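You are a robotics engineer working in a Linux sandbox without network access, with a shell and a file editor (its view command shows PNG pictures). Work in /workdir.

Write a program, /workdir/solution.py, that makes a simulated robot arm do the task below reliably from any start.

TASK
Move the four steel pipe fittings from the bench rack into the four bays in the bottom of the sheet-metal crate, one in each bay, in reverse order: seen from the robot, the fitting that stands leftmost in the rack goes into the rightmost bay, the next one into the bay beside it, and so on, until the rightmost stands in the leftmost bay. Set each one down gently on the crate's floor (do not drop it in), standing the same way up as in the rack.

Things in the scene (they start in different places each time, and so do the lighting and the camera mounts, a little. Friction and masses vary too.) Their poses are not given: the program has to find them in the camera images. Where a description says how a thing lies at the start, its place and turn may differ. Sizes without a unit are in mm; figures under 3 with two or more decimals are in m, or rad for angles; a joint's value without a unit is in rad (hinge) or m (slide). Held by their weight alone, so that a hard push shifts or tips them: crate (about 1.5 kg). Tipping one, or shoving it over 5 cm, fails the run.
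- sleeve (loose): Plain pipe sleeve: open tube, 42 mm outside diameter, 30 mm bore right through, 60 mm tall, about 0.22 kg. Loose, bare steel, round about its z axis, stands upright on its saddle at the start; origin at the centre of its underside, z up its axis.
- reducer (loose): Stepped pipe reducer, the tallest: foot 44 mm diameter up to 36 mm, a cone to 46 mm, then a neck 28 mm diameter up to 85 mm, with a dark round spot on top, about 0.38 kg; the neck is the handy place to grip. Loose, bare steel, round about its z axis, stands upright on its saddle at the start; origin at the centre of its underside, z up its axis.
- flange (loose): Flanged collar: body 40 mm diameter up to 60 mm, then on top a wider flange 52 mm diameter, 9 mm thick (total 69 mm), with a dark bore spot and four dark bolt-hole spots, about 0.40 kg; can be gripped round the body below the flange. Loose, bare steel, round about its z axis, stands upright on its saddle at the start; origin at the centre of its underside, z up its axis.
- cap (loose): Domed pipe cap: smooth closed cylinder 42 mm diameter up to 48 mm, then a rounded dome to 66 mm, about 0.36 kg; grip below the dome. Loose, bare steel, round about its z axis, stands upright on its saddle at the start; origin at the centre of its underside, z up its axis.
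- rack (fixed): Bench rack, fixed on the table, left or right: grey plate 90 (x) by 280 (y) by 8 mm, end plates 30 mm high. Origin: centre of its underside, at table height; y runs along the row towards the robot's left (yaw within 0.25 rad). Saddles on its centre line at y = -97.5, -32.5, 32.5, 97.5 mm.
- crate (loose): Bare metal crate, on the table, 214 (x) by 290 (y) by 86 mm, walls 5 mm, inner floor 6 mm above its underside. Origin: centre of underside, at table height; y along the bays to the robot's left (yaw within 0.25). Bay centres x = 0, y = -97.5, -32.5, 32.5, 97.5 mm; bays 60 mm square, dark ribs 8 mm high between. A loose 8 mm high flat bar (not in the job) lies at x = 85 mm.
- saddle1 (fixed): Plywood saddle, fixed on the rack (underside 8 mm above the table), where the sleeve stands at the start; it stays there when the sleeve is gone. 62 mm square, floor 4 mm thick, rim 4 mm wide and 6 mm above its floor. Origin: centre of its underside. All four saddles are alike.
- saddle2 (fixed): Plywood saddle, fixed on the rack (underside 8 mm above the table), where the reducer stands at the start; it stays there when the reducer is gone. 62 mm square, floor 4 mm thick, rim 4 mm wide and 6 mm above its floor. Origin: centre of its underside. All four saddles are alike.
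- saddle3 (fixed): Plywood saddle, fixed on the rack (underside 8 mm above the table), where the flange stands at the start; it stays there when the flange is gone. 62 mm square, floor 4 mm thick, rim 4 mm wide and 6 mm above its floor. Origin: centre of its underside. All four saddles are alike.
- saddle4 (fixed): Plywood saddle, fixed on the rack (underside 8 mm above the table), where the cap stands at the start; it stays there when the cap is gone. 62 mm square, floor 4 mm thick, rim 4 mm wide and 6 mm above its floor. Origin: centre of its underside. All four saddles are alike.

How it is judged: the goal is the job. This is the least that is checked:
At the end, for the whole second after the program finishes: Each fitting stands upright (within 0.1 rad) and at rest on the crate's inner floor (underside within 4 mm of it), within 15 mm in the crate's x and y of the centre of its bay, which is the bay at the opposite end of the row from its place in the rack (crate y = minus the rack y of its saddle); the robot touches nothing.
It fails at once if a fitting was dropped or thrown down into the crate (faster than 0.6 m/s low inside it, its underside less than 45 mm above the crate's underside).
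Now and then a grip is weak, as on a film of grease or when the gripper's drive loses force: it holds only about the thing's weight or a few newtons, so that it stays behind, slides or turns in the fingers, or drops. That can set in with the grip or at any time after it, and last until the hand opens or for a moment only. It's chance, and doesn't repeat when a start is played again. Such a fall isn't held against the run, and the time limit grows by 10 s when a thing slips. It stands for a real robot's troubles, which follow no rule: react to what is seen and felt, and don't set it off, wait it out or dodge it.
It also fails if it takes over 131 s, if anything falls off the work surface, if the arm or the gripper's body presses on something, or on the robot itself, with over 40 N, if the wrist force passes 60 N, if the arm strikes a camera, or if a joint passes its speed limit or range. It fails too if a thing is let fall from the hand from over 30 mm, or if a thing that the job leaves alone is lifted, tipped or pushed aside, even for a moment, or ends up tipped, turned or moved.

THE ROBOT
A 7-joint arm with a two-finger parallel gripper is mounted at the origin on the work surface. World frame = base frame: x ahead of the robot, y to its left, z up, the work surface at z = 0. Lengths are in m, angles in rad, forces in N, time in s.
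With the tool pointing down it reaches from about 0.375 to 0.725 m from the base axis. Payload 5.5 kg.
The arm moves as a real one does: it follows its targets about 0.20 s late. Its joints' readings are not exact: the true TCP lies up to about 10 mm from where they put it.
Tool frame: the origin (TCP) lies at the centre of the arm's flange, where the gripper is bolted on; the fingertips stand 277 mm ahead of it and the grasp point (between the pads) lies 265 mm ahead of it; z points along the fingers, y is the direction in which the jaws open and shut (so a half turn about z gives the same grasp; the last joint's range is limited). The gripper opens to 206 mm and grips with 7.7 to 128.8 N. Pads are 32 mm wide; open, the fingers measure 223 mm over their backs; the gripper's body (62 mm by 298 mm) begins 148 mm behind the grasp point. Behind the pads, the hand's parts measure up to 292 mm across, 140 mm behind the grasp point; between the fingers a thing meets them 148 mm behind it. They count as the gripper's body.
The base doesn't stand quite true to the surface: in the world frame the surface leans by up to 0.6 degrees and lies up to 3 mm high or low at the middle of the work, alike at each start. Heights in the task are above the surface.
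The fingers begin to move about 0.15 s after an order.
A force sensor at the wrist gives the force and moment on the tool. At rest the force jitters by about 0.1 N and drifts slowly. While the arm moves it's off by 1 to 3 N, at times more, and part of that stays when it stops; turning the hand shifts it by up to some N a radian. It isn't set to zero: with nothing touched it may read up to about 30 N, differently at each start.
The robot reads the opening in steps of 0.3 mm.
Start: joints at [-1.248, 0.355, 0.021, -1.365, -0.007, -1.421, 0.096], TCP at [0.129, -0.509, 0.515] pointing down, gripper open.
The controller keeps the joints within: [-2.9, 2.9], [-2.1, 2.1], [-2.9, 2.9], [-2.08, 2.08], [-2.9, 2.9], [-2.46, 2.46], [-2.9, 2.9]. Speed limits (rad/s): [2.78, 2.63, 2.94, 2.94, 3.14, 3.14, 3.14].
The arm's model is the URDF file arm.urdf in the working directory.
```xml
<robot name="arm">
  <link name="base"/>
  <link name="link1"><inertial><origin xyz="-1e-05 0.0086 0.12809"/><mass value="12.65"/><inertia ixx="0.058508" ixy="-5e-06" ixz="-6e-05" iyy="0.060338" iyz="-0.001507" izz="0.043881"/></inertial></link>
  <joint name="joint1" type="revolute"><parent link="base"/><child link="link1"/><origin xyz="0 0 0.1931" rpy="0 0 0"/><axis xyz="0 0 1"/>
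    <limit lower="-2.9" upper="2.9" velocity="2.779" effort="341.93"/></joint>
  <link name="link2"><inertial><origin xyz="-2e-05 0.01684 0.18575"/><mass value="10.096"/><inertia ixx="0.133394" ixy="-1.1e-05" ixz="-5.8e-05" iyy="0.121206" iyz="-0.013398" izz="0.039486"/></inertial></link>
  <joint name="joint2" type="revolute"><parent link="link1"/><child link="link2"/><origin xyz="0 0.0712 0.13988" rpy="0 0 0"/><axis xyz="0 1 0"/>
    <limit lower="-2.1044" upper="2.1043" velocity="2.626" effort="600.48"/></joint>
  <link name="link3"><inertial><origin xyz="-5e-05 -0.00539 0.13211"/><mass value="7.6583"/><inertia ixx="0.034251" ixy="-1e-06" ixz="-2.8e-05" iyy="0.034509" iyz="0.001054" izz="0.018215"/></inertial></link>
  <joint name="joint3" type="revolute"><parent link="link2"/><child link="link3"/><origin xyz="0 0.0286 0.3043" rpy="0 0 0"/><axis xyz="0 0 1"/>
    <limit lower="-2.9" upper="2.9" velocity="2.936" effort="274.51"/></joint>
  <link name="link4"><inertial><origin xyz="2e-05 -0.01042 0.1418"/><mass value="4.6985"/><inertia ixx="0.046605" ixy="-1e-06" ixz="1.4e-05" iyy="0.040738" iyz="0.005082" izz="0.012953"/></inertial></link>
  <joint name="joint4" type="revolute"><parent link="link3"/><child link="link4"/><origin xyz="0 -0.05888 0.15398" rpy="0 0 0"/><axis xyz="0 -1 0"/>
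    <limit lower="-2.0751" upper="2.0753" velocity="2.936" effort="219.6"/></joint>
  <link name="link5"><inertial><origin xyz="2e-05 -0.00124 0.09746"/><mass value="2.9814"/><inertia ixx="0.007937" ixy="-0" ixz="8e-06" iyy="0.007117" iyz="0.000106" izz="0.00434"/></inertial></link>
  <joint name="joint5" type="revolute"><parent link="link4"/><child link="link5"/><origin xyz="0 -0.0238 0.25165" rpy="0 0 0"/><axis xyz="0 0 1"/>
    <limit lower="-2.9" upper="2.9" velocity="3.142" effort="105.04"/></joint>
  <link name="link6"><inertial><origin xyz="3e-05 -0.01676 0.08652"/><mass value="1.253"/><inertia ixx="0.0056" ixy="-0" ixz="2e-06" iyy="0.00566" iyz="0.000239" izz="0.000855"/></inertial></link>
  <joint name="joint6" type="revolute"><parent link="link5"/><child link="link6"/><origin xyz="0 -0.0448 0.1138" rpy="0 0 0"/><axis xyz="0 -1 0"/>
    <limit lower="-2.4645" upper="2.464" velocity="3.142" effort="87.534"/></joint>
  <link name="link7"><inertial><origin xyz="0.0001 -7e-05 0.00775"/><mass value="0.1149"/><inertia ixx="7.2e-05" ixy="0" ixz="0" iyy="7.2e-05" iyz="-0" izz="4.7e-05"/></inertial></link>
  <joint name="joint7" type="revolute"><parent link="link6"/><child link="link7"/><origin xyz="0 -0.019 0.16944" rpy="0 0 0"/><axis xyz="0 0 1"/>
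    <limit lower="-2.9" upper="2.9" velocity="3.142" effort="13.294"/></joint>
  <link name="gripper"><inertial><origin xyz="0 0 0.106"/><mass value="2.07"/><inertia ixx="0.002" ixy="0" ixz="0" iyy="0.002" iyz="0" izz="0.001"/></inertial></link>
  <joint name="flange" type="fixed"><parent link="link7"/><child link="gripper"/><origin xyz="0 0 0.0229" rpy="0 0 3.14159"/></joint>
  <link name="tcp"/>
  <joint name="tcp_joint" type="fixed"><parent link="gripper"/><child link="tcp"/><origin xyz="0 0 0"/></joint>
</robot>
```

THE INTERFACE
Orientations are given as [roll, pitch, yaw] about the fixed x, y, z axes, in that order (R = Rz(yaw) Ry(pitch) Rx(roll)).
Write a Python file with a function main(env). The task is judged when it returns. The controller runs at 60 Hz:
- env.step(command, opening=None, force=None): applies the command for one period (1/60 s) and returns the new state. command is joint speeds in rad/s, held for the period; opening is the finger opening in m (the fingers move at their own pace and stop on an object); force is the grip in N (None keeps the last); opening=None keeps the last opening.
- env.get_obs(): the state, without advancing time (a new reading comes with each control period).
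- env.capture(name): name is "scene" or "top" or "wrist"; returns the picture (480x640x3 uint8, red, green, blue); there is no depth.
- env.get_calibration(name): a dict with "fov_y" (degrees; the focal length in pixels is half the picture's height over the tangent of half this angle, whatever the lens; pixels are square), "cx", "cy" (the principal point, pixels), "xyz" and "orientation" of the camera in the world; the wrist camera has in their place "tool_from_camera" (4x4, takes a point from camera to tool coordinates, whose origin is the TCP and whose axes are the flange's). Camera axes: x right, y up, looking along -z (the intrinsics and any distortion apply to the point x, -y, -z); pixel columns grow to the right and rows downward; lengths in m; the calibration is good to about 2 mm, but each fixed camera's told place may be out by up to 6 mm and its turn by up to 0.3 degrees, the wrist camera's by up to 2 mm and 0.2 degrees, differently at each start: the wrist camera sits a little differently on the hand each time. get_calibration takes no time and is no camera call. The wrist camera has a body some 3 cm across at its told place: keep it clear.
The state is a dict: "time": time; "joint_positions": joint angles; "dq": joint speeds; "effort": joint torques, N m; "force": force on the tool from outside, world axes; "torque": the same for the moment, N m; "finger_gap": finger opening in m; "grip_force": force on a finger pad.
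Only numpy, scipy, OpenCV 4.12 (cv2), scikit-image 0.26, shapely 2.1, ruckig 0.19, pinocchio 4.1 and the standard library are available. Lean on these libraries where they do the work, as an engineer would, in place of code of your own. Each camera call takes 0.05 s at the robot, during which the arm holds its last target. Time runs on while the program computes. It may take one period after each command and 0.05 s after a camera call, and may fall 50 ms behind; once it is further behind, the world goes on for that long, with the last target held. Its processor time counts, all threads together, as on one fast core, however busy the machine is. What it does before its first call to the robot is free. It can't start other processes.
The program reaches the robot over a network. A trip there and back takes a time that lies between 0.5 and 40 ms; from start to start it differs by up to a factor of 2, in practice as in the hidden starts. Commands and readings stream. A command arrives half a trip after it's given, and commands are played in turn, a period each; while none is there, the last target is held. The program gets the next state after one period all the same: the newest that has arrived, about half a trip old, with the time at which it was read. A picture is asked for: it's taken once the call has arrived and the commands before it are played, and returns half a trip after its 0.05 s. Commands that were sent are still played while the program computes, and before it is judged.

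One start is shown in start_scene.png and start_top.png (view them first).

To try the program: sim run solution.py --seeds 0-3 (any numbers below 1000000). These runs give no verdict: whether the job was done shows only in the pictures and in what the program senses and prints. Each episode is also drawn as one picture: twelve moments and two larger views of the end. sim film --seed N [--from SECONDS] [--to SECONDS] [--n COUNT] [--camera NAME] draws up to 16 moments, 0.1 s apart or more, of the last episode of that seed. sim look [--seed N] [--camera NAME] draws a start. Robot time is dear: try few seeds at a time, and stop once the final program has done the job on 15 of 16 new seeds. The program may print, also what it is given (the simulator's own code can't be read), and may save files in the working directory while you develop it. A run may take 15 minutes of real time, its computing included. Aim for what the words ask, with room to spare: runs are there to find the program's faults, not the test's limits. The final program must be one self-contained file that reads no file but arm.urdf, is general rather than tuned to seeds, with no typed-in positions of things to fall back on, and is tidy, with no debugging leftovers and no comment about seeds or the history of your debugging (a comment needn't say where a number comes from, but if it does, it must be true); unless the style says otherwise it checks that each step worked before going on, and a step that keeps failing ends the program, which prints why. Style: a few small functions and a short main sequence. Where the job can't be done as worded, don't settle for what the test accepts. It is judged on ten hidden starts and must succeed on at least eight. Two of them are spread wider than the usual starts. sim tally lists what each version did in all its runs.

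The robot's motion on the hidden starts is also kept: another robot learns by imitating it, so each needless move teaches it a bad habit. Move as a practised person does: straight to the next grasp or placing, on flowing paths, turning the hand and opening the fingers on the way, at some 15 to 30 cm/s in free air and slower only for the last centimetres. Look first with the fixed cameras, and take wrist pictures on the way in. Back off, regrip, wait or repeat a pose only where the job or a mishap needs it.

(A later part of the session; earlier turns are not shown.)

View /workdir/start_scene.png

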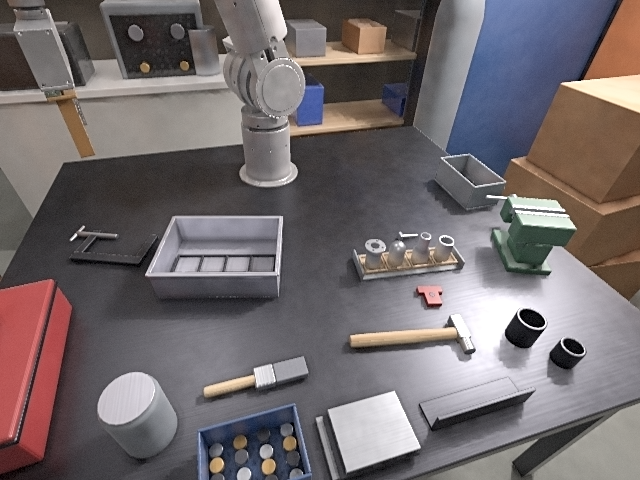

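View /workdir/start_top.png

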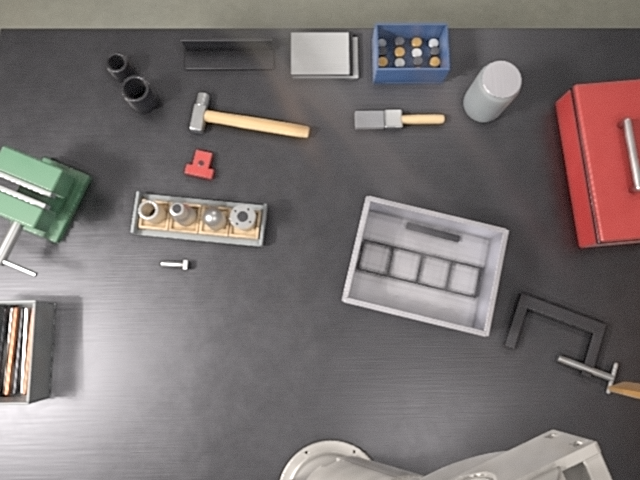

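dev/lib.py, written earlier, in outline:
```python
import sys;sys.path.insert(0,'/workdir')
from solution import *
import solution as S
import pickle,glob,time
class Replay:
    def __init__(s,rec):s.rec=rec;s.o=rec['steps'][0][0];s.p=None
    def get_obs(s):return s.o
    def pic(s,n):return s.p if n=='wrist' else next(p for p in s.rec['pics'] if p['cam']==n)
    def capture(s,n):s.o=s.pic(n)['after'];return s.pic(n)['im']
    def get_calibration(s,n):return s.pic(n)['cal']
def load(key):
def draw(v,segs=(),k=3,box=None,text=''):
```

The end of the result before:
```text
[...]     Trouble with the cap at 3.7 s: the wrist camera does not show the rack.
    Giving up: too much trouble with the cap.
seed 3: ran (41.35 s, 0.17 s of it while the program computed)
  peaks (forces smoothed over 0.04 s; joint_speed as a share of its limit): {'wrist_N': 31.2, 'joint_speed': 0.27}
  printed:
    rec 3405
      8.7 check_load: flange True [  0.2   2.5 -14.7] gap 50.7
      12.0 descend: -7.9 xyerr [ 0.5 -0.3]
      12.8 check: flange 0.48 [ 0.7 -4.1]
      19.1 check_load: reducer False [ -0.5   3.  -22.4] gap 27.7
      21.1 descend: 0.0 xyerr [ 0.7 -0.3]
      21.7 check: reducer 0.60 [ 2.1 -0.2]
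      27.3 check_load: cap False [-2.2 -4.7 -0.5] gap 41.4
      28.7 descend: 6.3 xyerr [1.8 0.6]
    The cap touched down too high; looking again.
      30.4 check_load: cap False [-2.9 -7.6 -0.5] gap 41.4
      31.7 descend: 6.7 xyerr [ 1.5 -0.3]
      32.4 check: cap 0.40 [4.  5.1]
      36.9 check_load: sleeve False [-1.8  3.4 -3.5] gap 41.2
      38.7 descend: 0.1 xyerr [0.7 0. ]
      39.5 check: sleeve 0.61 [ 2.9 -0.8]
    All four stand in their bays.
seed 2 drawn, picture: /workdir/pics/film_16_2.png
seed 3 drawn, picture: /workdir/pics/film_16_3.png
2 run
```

```bash
cd /workdir; cat > dev/t19.py <<'E'
from lib import *
rec,a,V=load('4534');b=Bench(a.env);print(b.rack[:3,3],b.crate[:3,3]);cv2.imwrite('b.png',np.hstack([draw(V[0],[V[0].edges(RACK,b.rack)],2),draw(V[2],[V[2].edges(RACK,b.rack)],2)]))
rec,a,V=load('3405');out=[]
for v in V[2:]:
    if v.gap<.06:
        s={51:FLANGE,28:REDUCER}.get(round(v.gap*1e3),CAP if v.t<33 else SLEEVE);h=pose((0,0,s.half-s.grasp))
        sc,T=v.fit(s,[v.hand@h],.009)
        print(v.t,s.name,[(round(x[0],2),np.round(local(v.hand,x[1][:3,3])*1e3,1).tolist()) for d in(0,.008,.016,.024) for x in [v.fit(s,[v.hand@pose(-d*UP)@h],.009)]])
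        out.append(draw(v,[v.edges(s,T)],4,(225,190,345,345)))
sheet(out,4)
E
python3 dev/t19.py
```

View /workdir/a.png

View /workdir/b.png

```text
[ 0.249 -0.161  0.   ] [0.612 0.241 0.   ]
8.4583 flange [(np.float64(0.39), [-2.5, -3.2, 2.5]), (np.float64(0.48), [0.2, -0.1, -5.5]), (np.float64(0.63), [0.1, 2.2, -13.5]), (np.float64(0.53), [0.8, 4.3, -21.5])]
18.8083 reducer [(np.float64(0.63), [-0.7, 2.7, -21.5]), (np.float64(0.66), [0.3, 5.5, -29.5]), (np.float64(0.61), [1.1, 8.4, -37.5]), (np.float64(0.59), [0.9, 9.7, -45.5])]
27.0167 cap [(np.float64(0.31), [-0.7, -1.9, 1.0]), (np.float64(0.43), [-1.1, -2.7, -7.0]), (np.float64(0.4), [0.2, 0.0, -15.0]), (np.float64(0.4), [0.8, 0.9, -23.0])]
30.0083 cap [(np.float64(0.3), [-2.7, -8.4, 1.0]), (np.float64(0.33), [-1.9, -5.8, -7.0]), (np.float64(0.29), [-1.9, -3.6, -15.0]), (np.float64(0.29), [0.6, 1.5, -23.0])]
36.6917 sleeve [(np.float64(0.49), [0.1, 1.8, -2.0]), (np.float64(0.56), [0.0, 6.2, -10.0]), (np.float64(0.54), [0.1, 8.7, -18.0]), (np.float64(0.49), [-0.4, 9.5, -26.0])]
```

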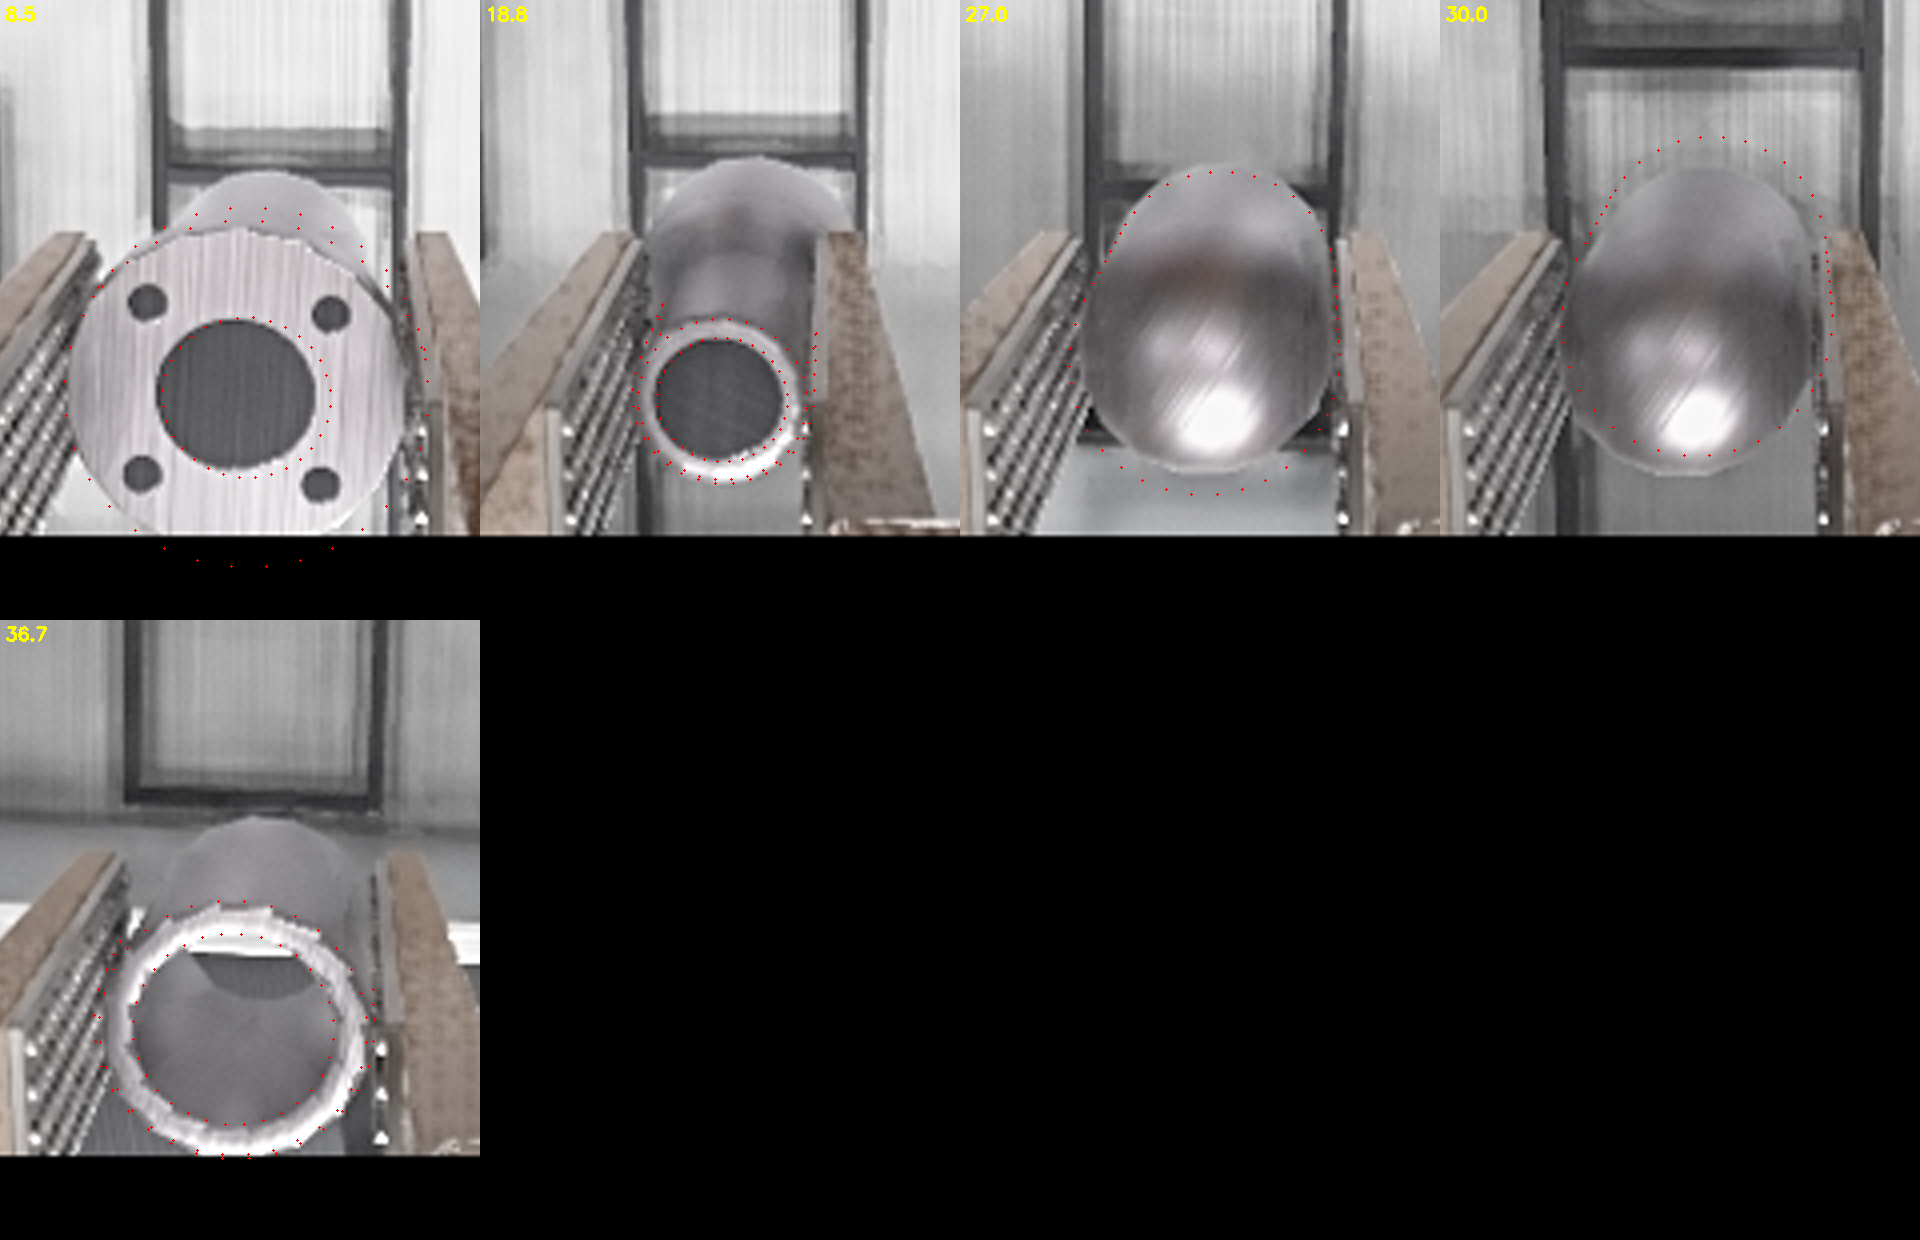

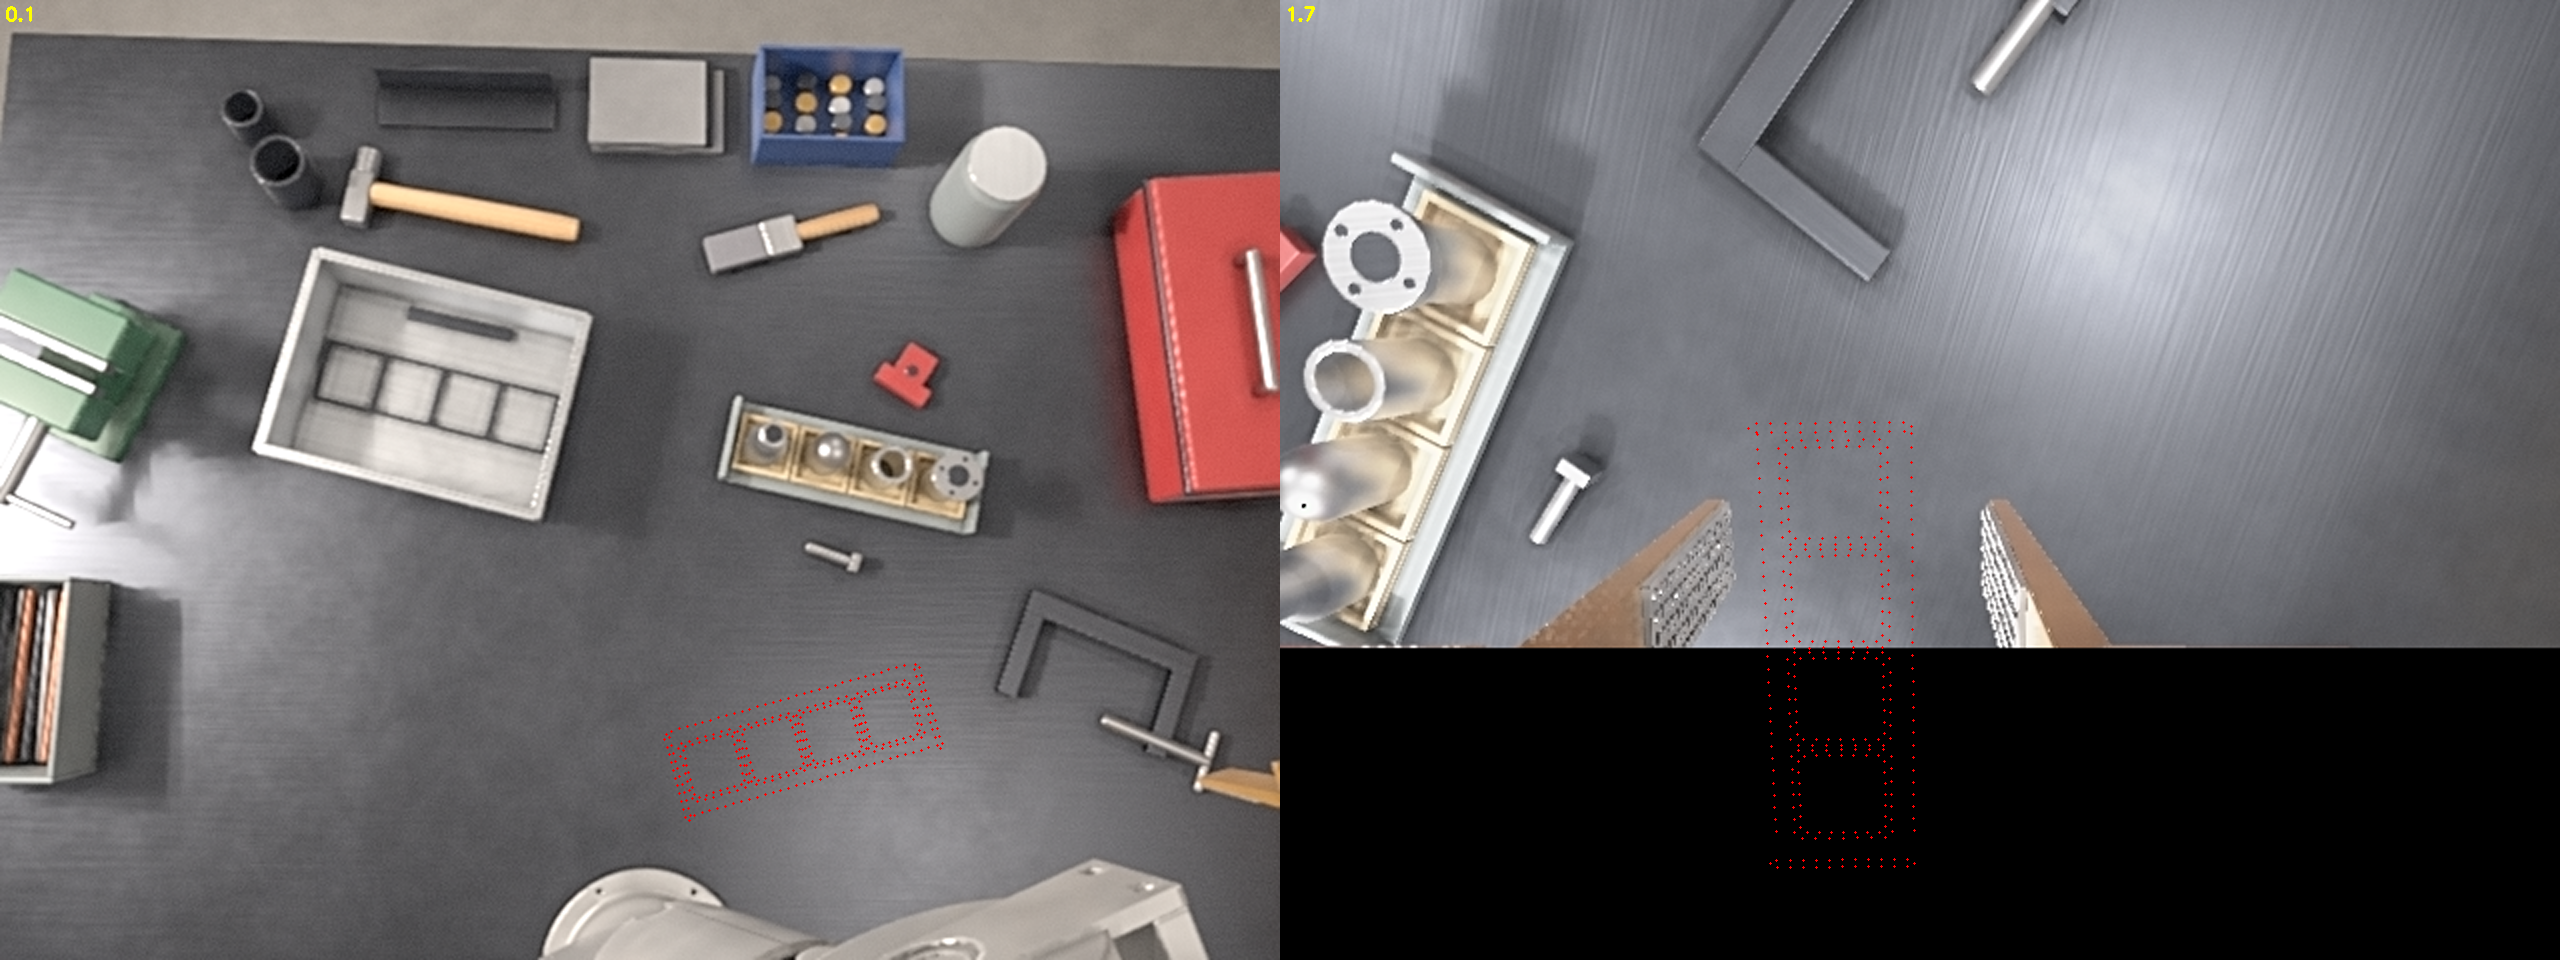

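```bash
cd /workdir; cat > dev/t20.py <<'E'
from lib import *
rec,a,V=load('3405')
for o,c,op in rec['steps']:
    t=o['time']
    if (5<t<6.9 or 24.2<t<26) and round(t*60)%3==0:print(round(t,2),np.round(a.hand(o['joint_positions'])[:3,3]*1e3,1),np.round(o['force'],1),round(o['finger_gap']*1e3,1),round(o['grip_force'],1),op)
g=np.array([(o['time'],o['grip_force'],o['finger_gap']) for o,c,op in rec['steps'] if op==0]);print(np.round(g[(g[:,1]<12)&(g[:,1]>0)],3))
E
python3 dev/t20.py; sim film --seed 3 --from 5.4 --to 8.4 --n 16 --camera wrist
```

```text
5.05 [514.2 322.4  57.1] [ 3.6 -0.9 -1.6] 86.1 0.0 0.086
5.1 [513.7 322.2  50.8] [ 2.9 -1.5 -1.4] 86.1 0.0 0.0
5.15 [513.4 322.2  46. ] [ 3.4 -0.3 -1.1] 86.1 0.0 0.0
5.2 [513.5 322.4  43. ] [ 2.8 -0.4 -1.3] 86.1 0.0 0.0
5.25 [514.  322.9  41.5] [ 3.8 -0.5 -0.3] 81.8 0.0 0.0
5.3 [514.4 323.2  40.8] [ 3.6  0.1 -0.6] 72.1 0.0 0.0
5.35 [514.6 323.4  40.6] [3.6 0.1 0. ] 60.2 0.0 0.0
5.4 [514.8 323.4  40.6] [6.  2.3 4.4] 50.7 12.9 0.0
5.45 [514.8 323.4  40.6] [4.3 1.  6.7] 50.7 13.0 0.0
5.5 [514.7 323.3  40.5] [ 4.7  1.6 11.8] 50.7 13.0 0.0
5.55 [514.8 323.3  40.5] [ 5.   1.8 12.2] 50.7 13.0 0.0
5.6 [514.7 323.4  40.6] [4.5 0.8 5. ] 50.7 13.0 0.0
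5.65 [514.7 323.5  40.7] [ 3.3 -0.4 -4.7] 50.7 13.0 0.0
5.7 [514.9 323.8  41.1] [ 3.9  0.8 -5. ] 50.7 13.0 0.0
5.75 [514.3 323.4  42. ] [ 4.5  1.  -5.4] 50.7 13.0 0.0
5.8 [512.9 322.5  44.3] [ 2.7 -0.5 -7.9] 50.7 13.0 0.0
5.85 [512.1 321.9  49.1] [ 2.4 -0.4 -3.2] 50.7 13.0 0.0
5.9 [512.4 322.1  56.4] [ 2.   0.9 -5.2] 50.7 13.0 0.0
5.95 [513.2 322.6  65.5] [ 4.1  0.5 -4.6] 50.7 13.0 0.0
6.0 [514.2 323.2  75.4] [ 1.9  0.  -5.7] 50.7 13.0 0.0
6.05 [514.9 323.6  85.6] [ 2.6 -1.  -3.6] 50.7 13.0 0.0
6.1 [515.3 323.8  95.8] [ 3.9 -0.9 -4.4] 50.7 13.0 0.0
6.15 [515.5 323.8 105.9] [ 2.7 -1.1 -5. ] 50.7 13.0 0.0
6.2 [515.5 323.7 115.8] [ 2.6 -1.5 -4.3] 50.7 13.0 0.0
6.25 [515.3 323.6 125.6] [ 2.7  1.3 -3.7] 50.7 13.0 0.0
6.3 [514.9 323.3 134.9] [ 2.2  1.9 -3.7] 50.7 13.0 0.0
6.35 [514.8 321.7 143.6] [ 2.6  4.  -4.3] 50.7 13.0 0.0
6.4 [515.  317.9 151.1] [ 4.   4.6 -4.7] 50.7 13.0 0.0
6.45 [515.8 311.3 157.4] [ 2.9  2.  -3.8] 50.7 13.0 0.0
6.5 [517.7 302.2 162.6] [ 2.7  2.4 -2. ] 50.7 13.0 0.0
6.55 [519.3 290.4 166.2] [ 4.   3.3 -2.9] 50.7 13.0 0.0
6.6 [519.2 275.9 167.9] [ 4.8  0.9 -0.5] 50.7 13.0 0.0
6.65 [517.9 260.3 168.5] [ 3.2  1.6 -5.6] 50.7 13.0 0.0
6.7 [517.2 245.3 168.6] [ 2.1  1.2 -5.2] 50.7 13.0 0.0
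6.75 [517.3 231.1 168.5] [ 4.7  1.3 -3.6] 50.7 13.0 0.0
6.8 [517.8 217.1 168.5] [ 4.1  0.  -5.7] 50.7 13.0 0.0
6.85 [518.4 203.3 168.6] [ 3.1  0.2 -5.7] 50.7 13.0 0.0
24.21 [521.8 192.1 103.4] [4.7 0.1 1.1] 86.1 0.0 0.086
24.24 [522.1 192.7  99.2] [4.1 1.1 1.6] 86.1 0.0 0.086
24.26 [522.2 192.9  96.9] [3.8 1.2 0.9] 86.1 0.0 0.086
24.29 [522.3 193.1  91.9] [3.6 0.2 1.4] 86.1 0.0 0.086
24.31 [522.2 193.1  89.2] [ 3.9 -0.   0. ] 86.1 0.0 0.086
24.34 [522.  193.1  83.6] [ 3.9  0.2 -1.1] 86.1 0.0 0.086
24.36 [521.8 193.   80.7] [ 4.1 -0.9 -0.3] 86.1 0.0 0.086
24.39 [521.5 192.8  74.9] [ 3.3 -0.3  0.2] 86.1 0.0 0.086
24.41 [521.2 192.7  72. ] [3.  0.7 0.2] 86.1 0.0 0.086
24.44 [520.7 192.5  66.4] [ 2.7 -1.2  0.9] 86.1 0.0 0.086
24.46 [520.5 192.4  63.7] [ 2.8 -0.4  0.6] 86.1 0.0 0.086
24.49 [520.  192.2  58.6] [2.5 0.2 0.4] 86.1 0.0 0.086
24.51 [519.7 192.   56.2] [ 2.4 -0.4  0.3] 86.1 0.0 0.0
24.54 [519.3 191.9  52. ] [ 3.   0.3 -0.8] 86.1 0.0 0.0
24.56 [519.1 191.8  50.2] [ 3.   0.2 -0.7] 86.1 0.0 0.0
24.59 [518.8 191.8  47.2] [ 3.3  0.  -0.2] 86.1 0.0 0.0
24.61 [518.8 191.8  45.9] [ 3.5  0.1 -0.5] 86.1 0.0 0.0
24.64 [518.9 191.8  44. ] [ 3.4 -0.7 -0.9] 86.1 0.0 0.0
24.66 [519.  191.9  43.4] [ 3.2 -0.4 -0.6] 85.5 0.0 0.0
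24.69 [519.4 192.1  42.5] [ 3.8 -0.6 -0.3] 81.8 0.0 0.0
24.71 [519.6 192.2  42.2] [ 3.7 -1.  -0.3] 78.9 0.0 0.0
24.74 [520.1 192.5  42. ] [ 3.7 -0.5 -0. ] 72.1 0.0 0.0
24.76 [520.4 192.6  42. ] [ 3.4 -0.6 -0. ] 68.4 0.0 0.0
24.79 [520.8 192.8  42. ] [ 3.2 -0.   0.3] 60.2 0.0 0.0
24.81 [520.9 192.8  42. ] [ 3.5 -0.1  0. ] 56.2 0.0 0.0
24.84 [521.1 192.9  42. ] [ 3.6  0.  -0.2] 47.8 0.0 0.0
24.86 [521.1 193.   42. ] [ 3.4  0.1 -0.2] 43.6 0.0 0.0
24.89 [521.3 193.   42. ] [3.1 0.6 1.8] 41.4 12.9 0.0
24.91 [521.2 193.   42. ] [ 2.9 -0.5  1.2] 41.4 13.0 0.0
24.94 [521.2 193.   42.1] [ 3.3 -0.4 -0.2] 41.4 13.0 0.0
24.96 [521.2 193.   42.1] [ 3.  -0.6 -0. ] 41.4 13.0 0.0
24.99 [521.2 193.   42. ] [ 3.4 -0.1  3.5] 41.4 13.0 0.0
25.01 [521.3 193.   42. ] [3.6 0.2 6.7] 41.4 13.0 0.0
25.04 [521.3 193.   42. ] [ 4.1  1.4 11.6] 41.4 13.0 0.0
25.06 [521.3 193.   42. ] [ 4.8  1.7 11.6] 41.4 13.0 0.0
25.09 [521.2 192.9  42. ] [6.1 1.6 9.6] 41.4 13.0 0.0
25.11 [521.2 193.   42. ] [6.7 1.8 8.7] 41.4 13.0 0.0
25.14 [521.2 192.9  42. ] [6.1 1.3 7.8] 41.4 13.0 0.0
25.16 [521.1 192.9  42. ] [6.3 1.3 6.8] 41.4 13.0 0.0
25.19 [521.1 192.9  42.1] [6.5 1.1 1.1] 41.4 12.9 0.0
25.21 [520.7 192.8  42.2] [ 4.5  0.6 -4.3] 41.4 12.9 0.0
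25.24 [519.3 192.3  42.8] [ 4.9  1.2 -5.1] 41.4 12.9 0.0
25.26 [518.4 191.9  43.5] [ 3.9 -0.7 -6.1] 41.4 12.9 0.0
25.29 [516.7 191.2  45.8] [ 3.2 -0.1 -5.7] 41.4 12.9 0.0
25.31 [516.1 191.   47.4] [ 1.8 -1.6 -5. ] 41.4 12.9 0.0
25.34 [515.6 190.7  51.6] [ 1.9 -0.7 -5.1] 41.4 12.9 0.0
25.36 [515.7 190.7  54.1] [ 3.1 -0.9 -4.5] 41.4 12.9 0.0
25.39 [516.3 190.9  59.8] [ 3.8  0.4 -3.5] 41.4 12.9 0.0
25.41 [516.8 191.1  62.9] [ 3.4  1.3 -4.2] 41.4 12.9 0.0
25.44 [517.8 191.5  69.4] [ 3.6  0.2 -2.2] 41.4 12.9 0.0
25.46 [518.2 191.7  72.7] [ 3.9  0.7 -2.5] 41.4 12.9 0.0
25.49 [518.9 192.   79.5] [ 3.6 -1.1 -3. ] 41.4 12.9 0.0
25.51 [519.2 192.1  82.9] [ 3.2 -0.8 -2.4] 41.4 12.9 0.0
25.54 [519.7 192.2  89.7] [ 4.7  0.2 -2.5] 41.4 12.9 0.0
25.56 [519.8 192.2  93.1] [ 4.6  0.4 -2.4] 41.4 12.9 0.0
25.59 [520.  192.2  99.8] [ 3.1 -0.  -1.7] 41.4 12.9 0.0
25.61 [520.  192.2 103.1] [ 3.5 -0.  -2.5] 41.4 12.9 0.0
25.64 [520.1 192.2 109.7] [ 4.4  0.1 -2.6] 41.4 12.9 0.0
25.66 [520.2 192.2 113. ] [ 4.4 -0.7 -2.2] 41.4 12.9 0.0
25.69 [520.4 192.1 119.5] [ 3.  -0.1 -1.8] 41.4 12.9 0.0
25.71 [520.6 192.  122.8] [ 2.2 -0.1 -3.1] 41.4 12.9 0.0
25.74 [521.2 191.5 129.1] [ 2.4  2.2 -2.5] 41.4 12.9 0.0
25.76 [521.6 191.1 132.1] [ 2.6  2.  -1.6] 41.4 12.9 0.0
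25.79 [522.5 190.  137.9] [ 3.3  1.7 -0.3] 41.4 12.9 0.0
25.81 [523.  189.2 140.6] [ 4.   1.9 -0.6] 41.4 12.9 0.0
25.84 [524.1 187.2 145.7] [ 3.3  1.9 -1.1] 41.4 12.9 0.0
25.86 [524.6 185.8 147.9] [ 3.9  1.5 -1.2] 41.4 12.9 0.0
25.89 [525.7 182.1 151.9] [ 3.1  2.8 -0.3] 41.4 12.9 0.0
25.91 [526.3 179.7 153.7] [ 4.   2.3 -0.4] 41.4 12.9 0.0
25.94 [527.3 173.9 156.6] [ 3.5  1.1 -2.5] 41.4 12.9 0.0
25.96 [527.8 170.5 157.8] [ 3.5  1.3 -3.6] 41.4 12.9 0.0
25.99 [528.7 162.8 159.8] [ 1.6  1.7 -4.8] 41.4 12.9 0.0
[[ 5.383  2.978  0.052]
 [24.875 11.879  0.041]
 [34.975  0.073  0.044]
 [34.992 11.408  0.041]]
picture: /workdir/pics/part_2_3.png
```

View /workdir/pics/part_2_3.png

```bash
cd /workdir; cat > dev/t21.py <<'E'
from lib import *
np.set_printoptions(precision=2,suppress=True,linewidth=220)
for key,tr in TRUTH.items():
    rec,a,V=load(key);b=Bench(a.env);W=[v for v in V if v.cam=='wrist'];order=[f.slot for f in b.fittings]
    for n in range(len(W)//4):
        v0,v1,v2=W[4*n:4*n+3];s=KIND[tr[order[n]]]
        if v2.gap<.025:continue
        h=pose((0,0,s.half-s.grasp))
        print(key,s.name[0],*[np.array([v.fit(s,[v.hand@pose(-d*UP)@h],.009)[0] for d in np.arange(-.008,.025,.004)]) for v in(v1,v2)])
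rec,a,V=load('3405')
for o,c,op in rec['steps']:
    t=o['time']
    if (28.2<t<29.2 or 11.5<t<12.3) and round(t*60)%3==0:print(round(t,2),np.round(a.hand(o['joint_positions'])[:3,3]*1e3,1),np.round(o['force'],1),round(o['finger_gap']*1e3,1),round(o['grip_force'],1),op)
E
python3 dev/t21.py
```

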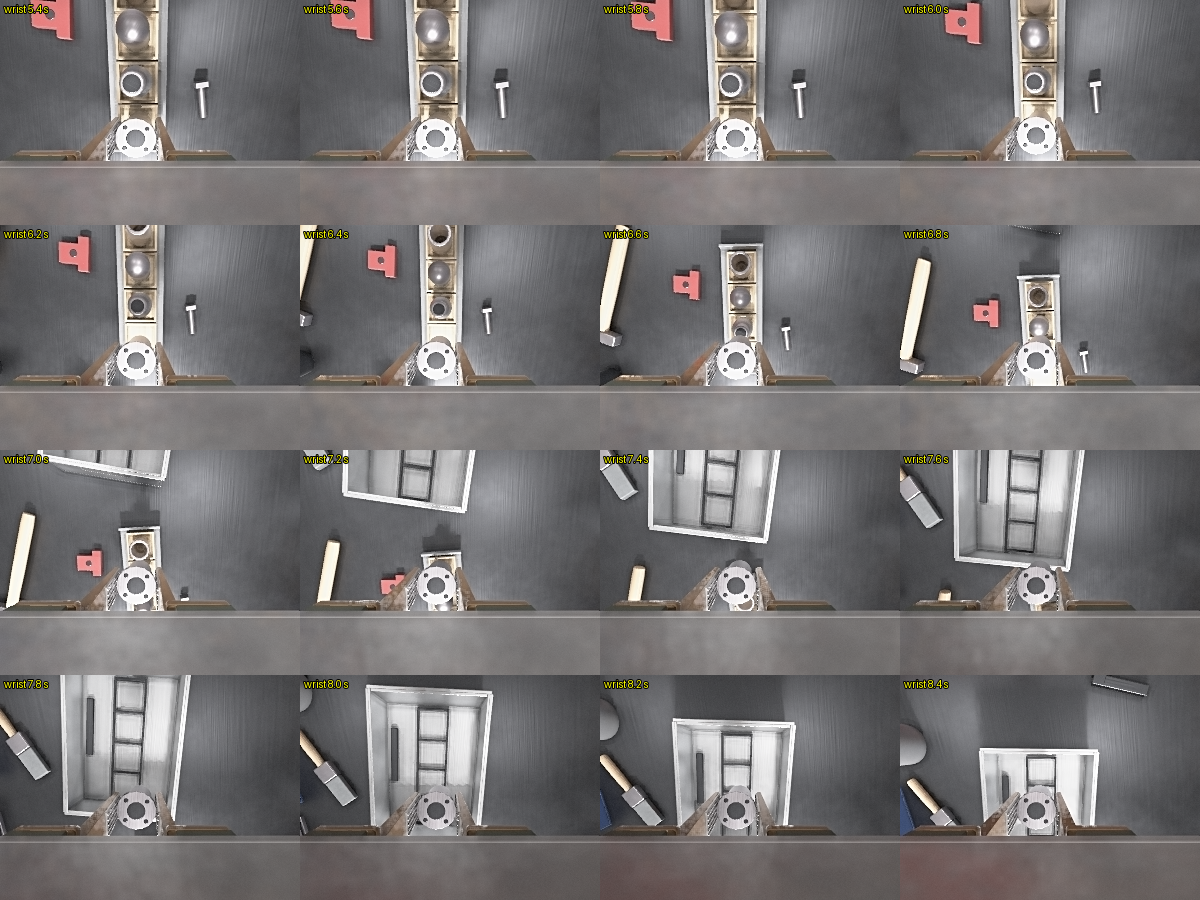

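```text
2233 f [0.33 0.37 0.42 0.42 0.42 0.4  0.35 0.33 0.3 ] [0.37 0.41 0.44 0.47 0.47 0.42 0.37 0.33 0.29]
2233 c [0.44 0.46 0.48 0.54 0.59 0.57 0.48 0.47 0.42] [0.41 0.43 0.49 0.56 0.56 0.49 0.43 0.36 0.38]
2233 s [0.45 0.48 0.49 0.46 0.44 0.41 0.37 0.36 0.36] [0.34 0.41 0.46 0.47 0.43 0.39 0.33 0.37 0.39]
2233 r [0.51 0.53 0.55 0.56 0.55 0.53 0.52 0.41 0.43] [0.41 0.45 0.46 0.47 0.48 0.49 0.44 0.45 0.45]
1450 c [0.33 0.36 0.36 0.35 0.38 0.41 0.35 0.35 0.24] [0.28 0.37 0.36 0.42 0.43 0.49 0.48 0.41 0.38]
1450 f [0.47 0.51 0.59 0.65 0.66 0.62 0.56 0.48 0.45] [0.4  0.49 0.54 0.62 0.64 0.61 0.53 0.44 0.42]
1450 r [0.57 0.6  0.64 0.66 0.66 0.65 0.62 0.63 0.63] [0.57 0.59 0.61 0.61 0.6  0.59 0.57 0.58 0.56]
1450 s [0.46 0.55 0.59 0.66 0.66 0.63 0.6  0.57 0.58] [0.48 0.52 0.53 0.53 0.5  0.5  0.48 0.47 0.53]
7543 s [0.53 0.6  0.62 0.62 0.55 0.48 0.49 0.51 0.48] [0.47 0.49 0.47 0.46 0.46 0.44 0.43 0.42 0.41]
7543 r [0.58 0.6  0.63 0.65 0.64 0.61 0.58 0.55 0.54] [0.29 0.31 0.33 0.34 0.34 0.35 0.35 0.34 0.32]
7543 c [0.32 0.33 0.35 0.42 0.41 0.32 0.27 0.32 0.33] [0.4  0.4  0.43 0.47 0.5  0.44 0.39 0.34 0.37]
7543 f [0.43 0.49 0.54 0.57 0.56 0.51 0.44 0.45 0.43] [0.39 0.45 0.47 0.49 0.51 0.47 0.43 0.4  0.38]
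8574 f [0.46 0.53 0.57 0.67 0.67 0.65 0.59 0.55 0.51] [0.43 0.45 0.56 0.61 0.58 0.53 0.41 0.42 0.39]
1920 s [0.5  0.54 0.58 0.59 0.55 0.51 0.48 0.49 0.49] [0.44 0.46 0.47 0.48 0.54 0.56 0.55 0.54 0.54]
8073 r [0.45 0.5  0.54 0.58 0.6  0.61 0.59 0.56 0.52] [0.45 0.47 0.49 0.49 0.47 0.45 0.41 0.46 0.48]
8073 c [0.3  0.26 0.25 0.36 0.43 0.49 0.49 0.44 0.37] [0.38 0.36 0.42 0.51 0.51 0.49 0.43 0.38 0.34]
8073 f [0.38 0.38 0.43 0.5  0.56 0.56 0.51 0.46 0.41] [0.33 0.38 0.39 0.43 0.48 0.47 0.44 0.38 0.37]
8073 s [0.42 0.43 0.43 0.44 0.42 0.43 0.45 0.46 0.46] [0.47 0.51 0.53 0.53 0.54 0.54 0.51 0.48 0.45]
2625 c [0.39 0.34 0.37 0.39 0.42 0.42 0.45 0.46 0.31] [0.48 0.43 0.52 0.54 0.53 0.46 0.38 0.35 0.31]
11.51 [ 535.6 -254.8   48.6] [ 3.2  0.1 -4.9] 50.7 13.0 0.0
11.54 [ 535.6 -254.8   48.2] [ 3.1 -0.1 -4.5] 50.7 13.0 0.0
11.56 [ 535.6 -254.9   48.1] [ 3.1 -0.  -4.6] 50.7 13.0 0.0
11.59 [ 535.6 -254.9   47.7] [ 3.2 -0.1 -4.7] 50.7 13.0 0.0
11.61 [ 535.6 -254.9   47.6] [ 3.3 -0.  -4.7] 50.7 13.0 0.0
11.64 [ 535.6 -254.8   47.2] [ 3.4 -0.3 -4.6] 50.7 13.0 0.0
11.66 [ 535.6 -254.8   47.1] [ 3.4 -0.3 -4.5] 50.7 13.0 0.0
11.69 [ 535.6 -254.9   46.8] [ 3.3  0.1 -4.7] 50.7 13.0 0.0
11.71 [ 535.6 -254.9   46.6] [ 3.2  0.2 -4.5] 50.7 13.0 0.0
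11.74 [ 535.6 -254.8   46.2] [ 3.3  0.2 -4.9] 50.7 13.0 0.0
11.76 [ 535.6 -254.9   46.1] [ 3.3 -0.1 -4.8] 50.7 13.0 0.0
11.79 [ 535.6 -254.9   45.7] [ 2.9 -0.1 -4.7] 50.7 13.0 0.0
11.81 [ 535.6 -254.9   45.6] [ 2.8 -0.  -5. ] 50.7 13.0 0.0
11.84 [ 535.6 -254.8   45.2] [ 3.3  0.1 -5.1] 50.7 13.0 0.0
11.86 [ 535.6 -254.9   45.1] [ 3.4 -0.1 -5.1] 50.7 13.0 0.0
11.89 [ 535.6 -254.8   44.7] [ 3.7 -0.1 -4.6] 50.7 13.0 0.0
11.91 [ 535.6 -254.8   44.6] [ 3.7 -0.3 -4.6] 50.7 13.0 0.0
11.94 [ 535.6 -254.9   44.2] [ 3.5  0.3 -4.7] 50.7 13.0 0.0
11.96 [ 535.6 -254.9   44.1] [ 3.5  0.2 -5. ] 50.7 13.0 0.0
11.99 [ 535.6 -254.9   43.8] [ 3.1 -0.8  2.5] 50.7 13.0 0.0
12.01 [ 535.7 -255.    43.7] [ 2.9 -1.9  8.3] 50.7 13.0 0.086
12.04 [ 535.7 -255.3   43.6] [ 1.6 -0.4 13.5] 50.7 13.0 0.086
12.06 [ 535.7 -255.4   43.6] [ 1.2  1.2 15.8] 50.7 13.0 0.086
12.09 [ 535.8 -255.5   43.5] [ 1.7  2.  15.9] 50.7 13.0 0.086
12.11 [ 535.8 -255.5   43.5] [ 0.2  3.  18.1] 50.7 13.0 0.086
12.14 [ 535.9 -255.6   43.5] [ 0.2  2.9 19.2] 50.7 13.0 0.086
12.16 [ 536.  -255.6   43.4] [ 4.6 -0.1  5. ] 51.2 2.0 0.086
12.19 [ 536.3 -255.7   43.2] [ 4.1 -1.   1.2] 54.9 0.0 0.086
12.21 [ 536.3 -255.6   43. ] [ 3.5 -0.2  0.5] 57.8 0.0 0.086
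12.24 [ 536.3 -255.4   42.8] [ 3.7 -0.5  0.7] 64.7 0.0 0.086
12.26 [ 536.2 -255.3   42.6] [3.  0.2 0.1] 68.4 0.0 0.086
12.29 [ 536.2 -255.1   42.5] [ 3.1 -0.   0.4] 76.3 0.0 0.086
28.25 [ 559.7 -121.9   54.3] [ 3.2 -1.  -5.9] 41.4 13.0 0.0
28.3 [ 559.5 -121.5   49.6] [ 2.2 -0.1 -4.9] 41.4 13.0 0.0
28.35 [ 559.9 -121.2   46.6] [ 2.6 -0.1 -3.5] 41.4 13.0 0.0
28.4 [ 560.8 -120.8   45.1] [ 3.7 -0.2 -3.7] 41.4 13.0 0.0
28.45 [ 561.9 -120.5   44.4] [ 3.9  0.4 -3.6] 41.4 13.0 0.0
28.5 [ 562.8 -120.2   44.2] [ 3.8  0.6 -3.1] 41.4 13.0 0.0
28.55 [ 563.5 -120.1   44. ] [ 3.7 -0.  -3.1] 41.4 13.0 0.0
28.6 [ 563.7 -120.1   43.7] [ 3.8 -0.2 -2.9] 41.4 13.0 0.0
28.65 [ 563.6 -120.2   43.1] [ 3.5 -0.3 -3.3] 41.4 13.0 0.0
28.7 [ 563.3 -120.3   42.3] [3.2 0.7 0.1] 41.4 13.0 0.0
28.75 [ 563.6 -120.6   41.8] [ 4.3  2.7 17.4] 41.4 13.1 0.0
28.8 [ 563.8 -120.7   41.6] [ 3.1  3.  19.9] 41.4 13.1 0.0
28.85 [ 564.  -120.8   41.4] [ 0.8  3.9 26.2] 41.4 13.2 0.0
28.9 [ 564.  -120.8   41.3] [-0.4  4.5 30.6] 41.4 13.2 0.0
28.95 [ 564.  -120.8   41.2] [-1.9  3.4 28.9] 41.4 13.2 0.0
29.0 [ 564.1 -120.8   41.2] [-2.8  3.1 30.5] 41.4 13.2 0.0
29.05 [ 564.1 -120.9   41.2] [ 1.2  2.  28.3] 41.4 13.2 0.0
29.1 [ 563.9 -120.7   41.4] [ 5.5 -0.9 -2.1] 41.4 13.0 0.0
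29.15 [ 562.3 -120.1   42.3] [ 2.9  0.3 -5. ] 41.4 13.0 0.0
```

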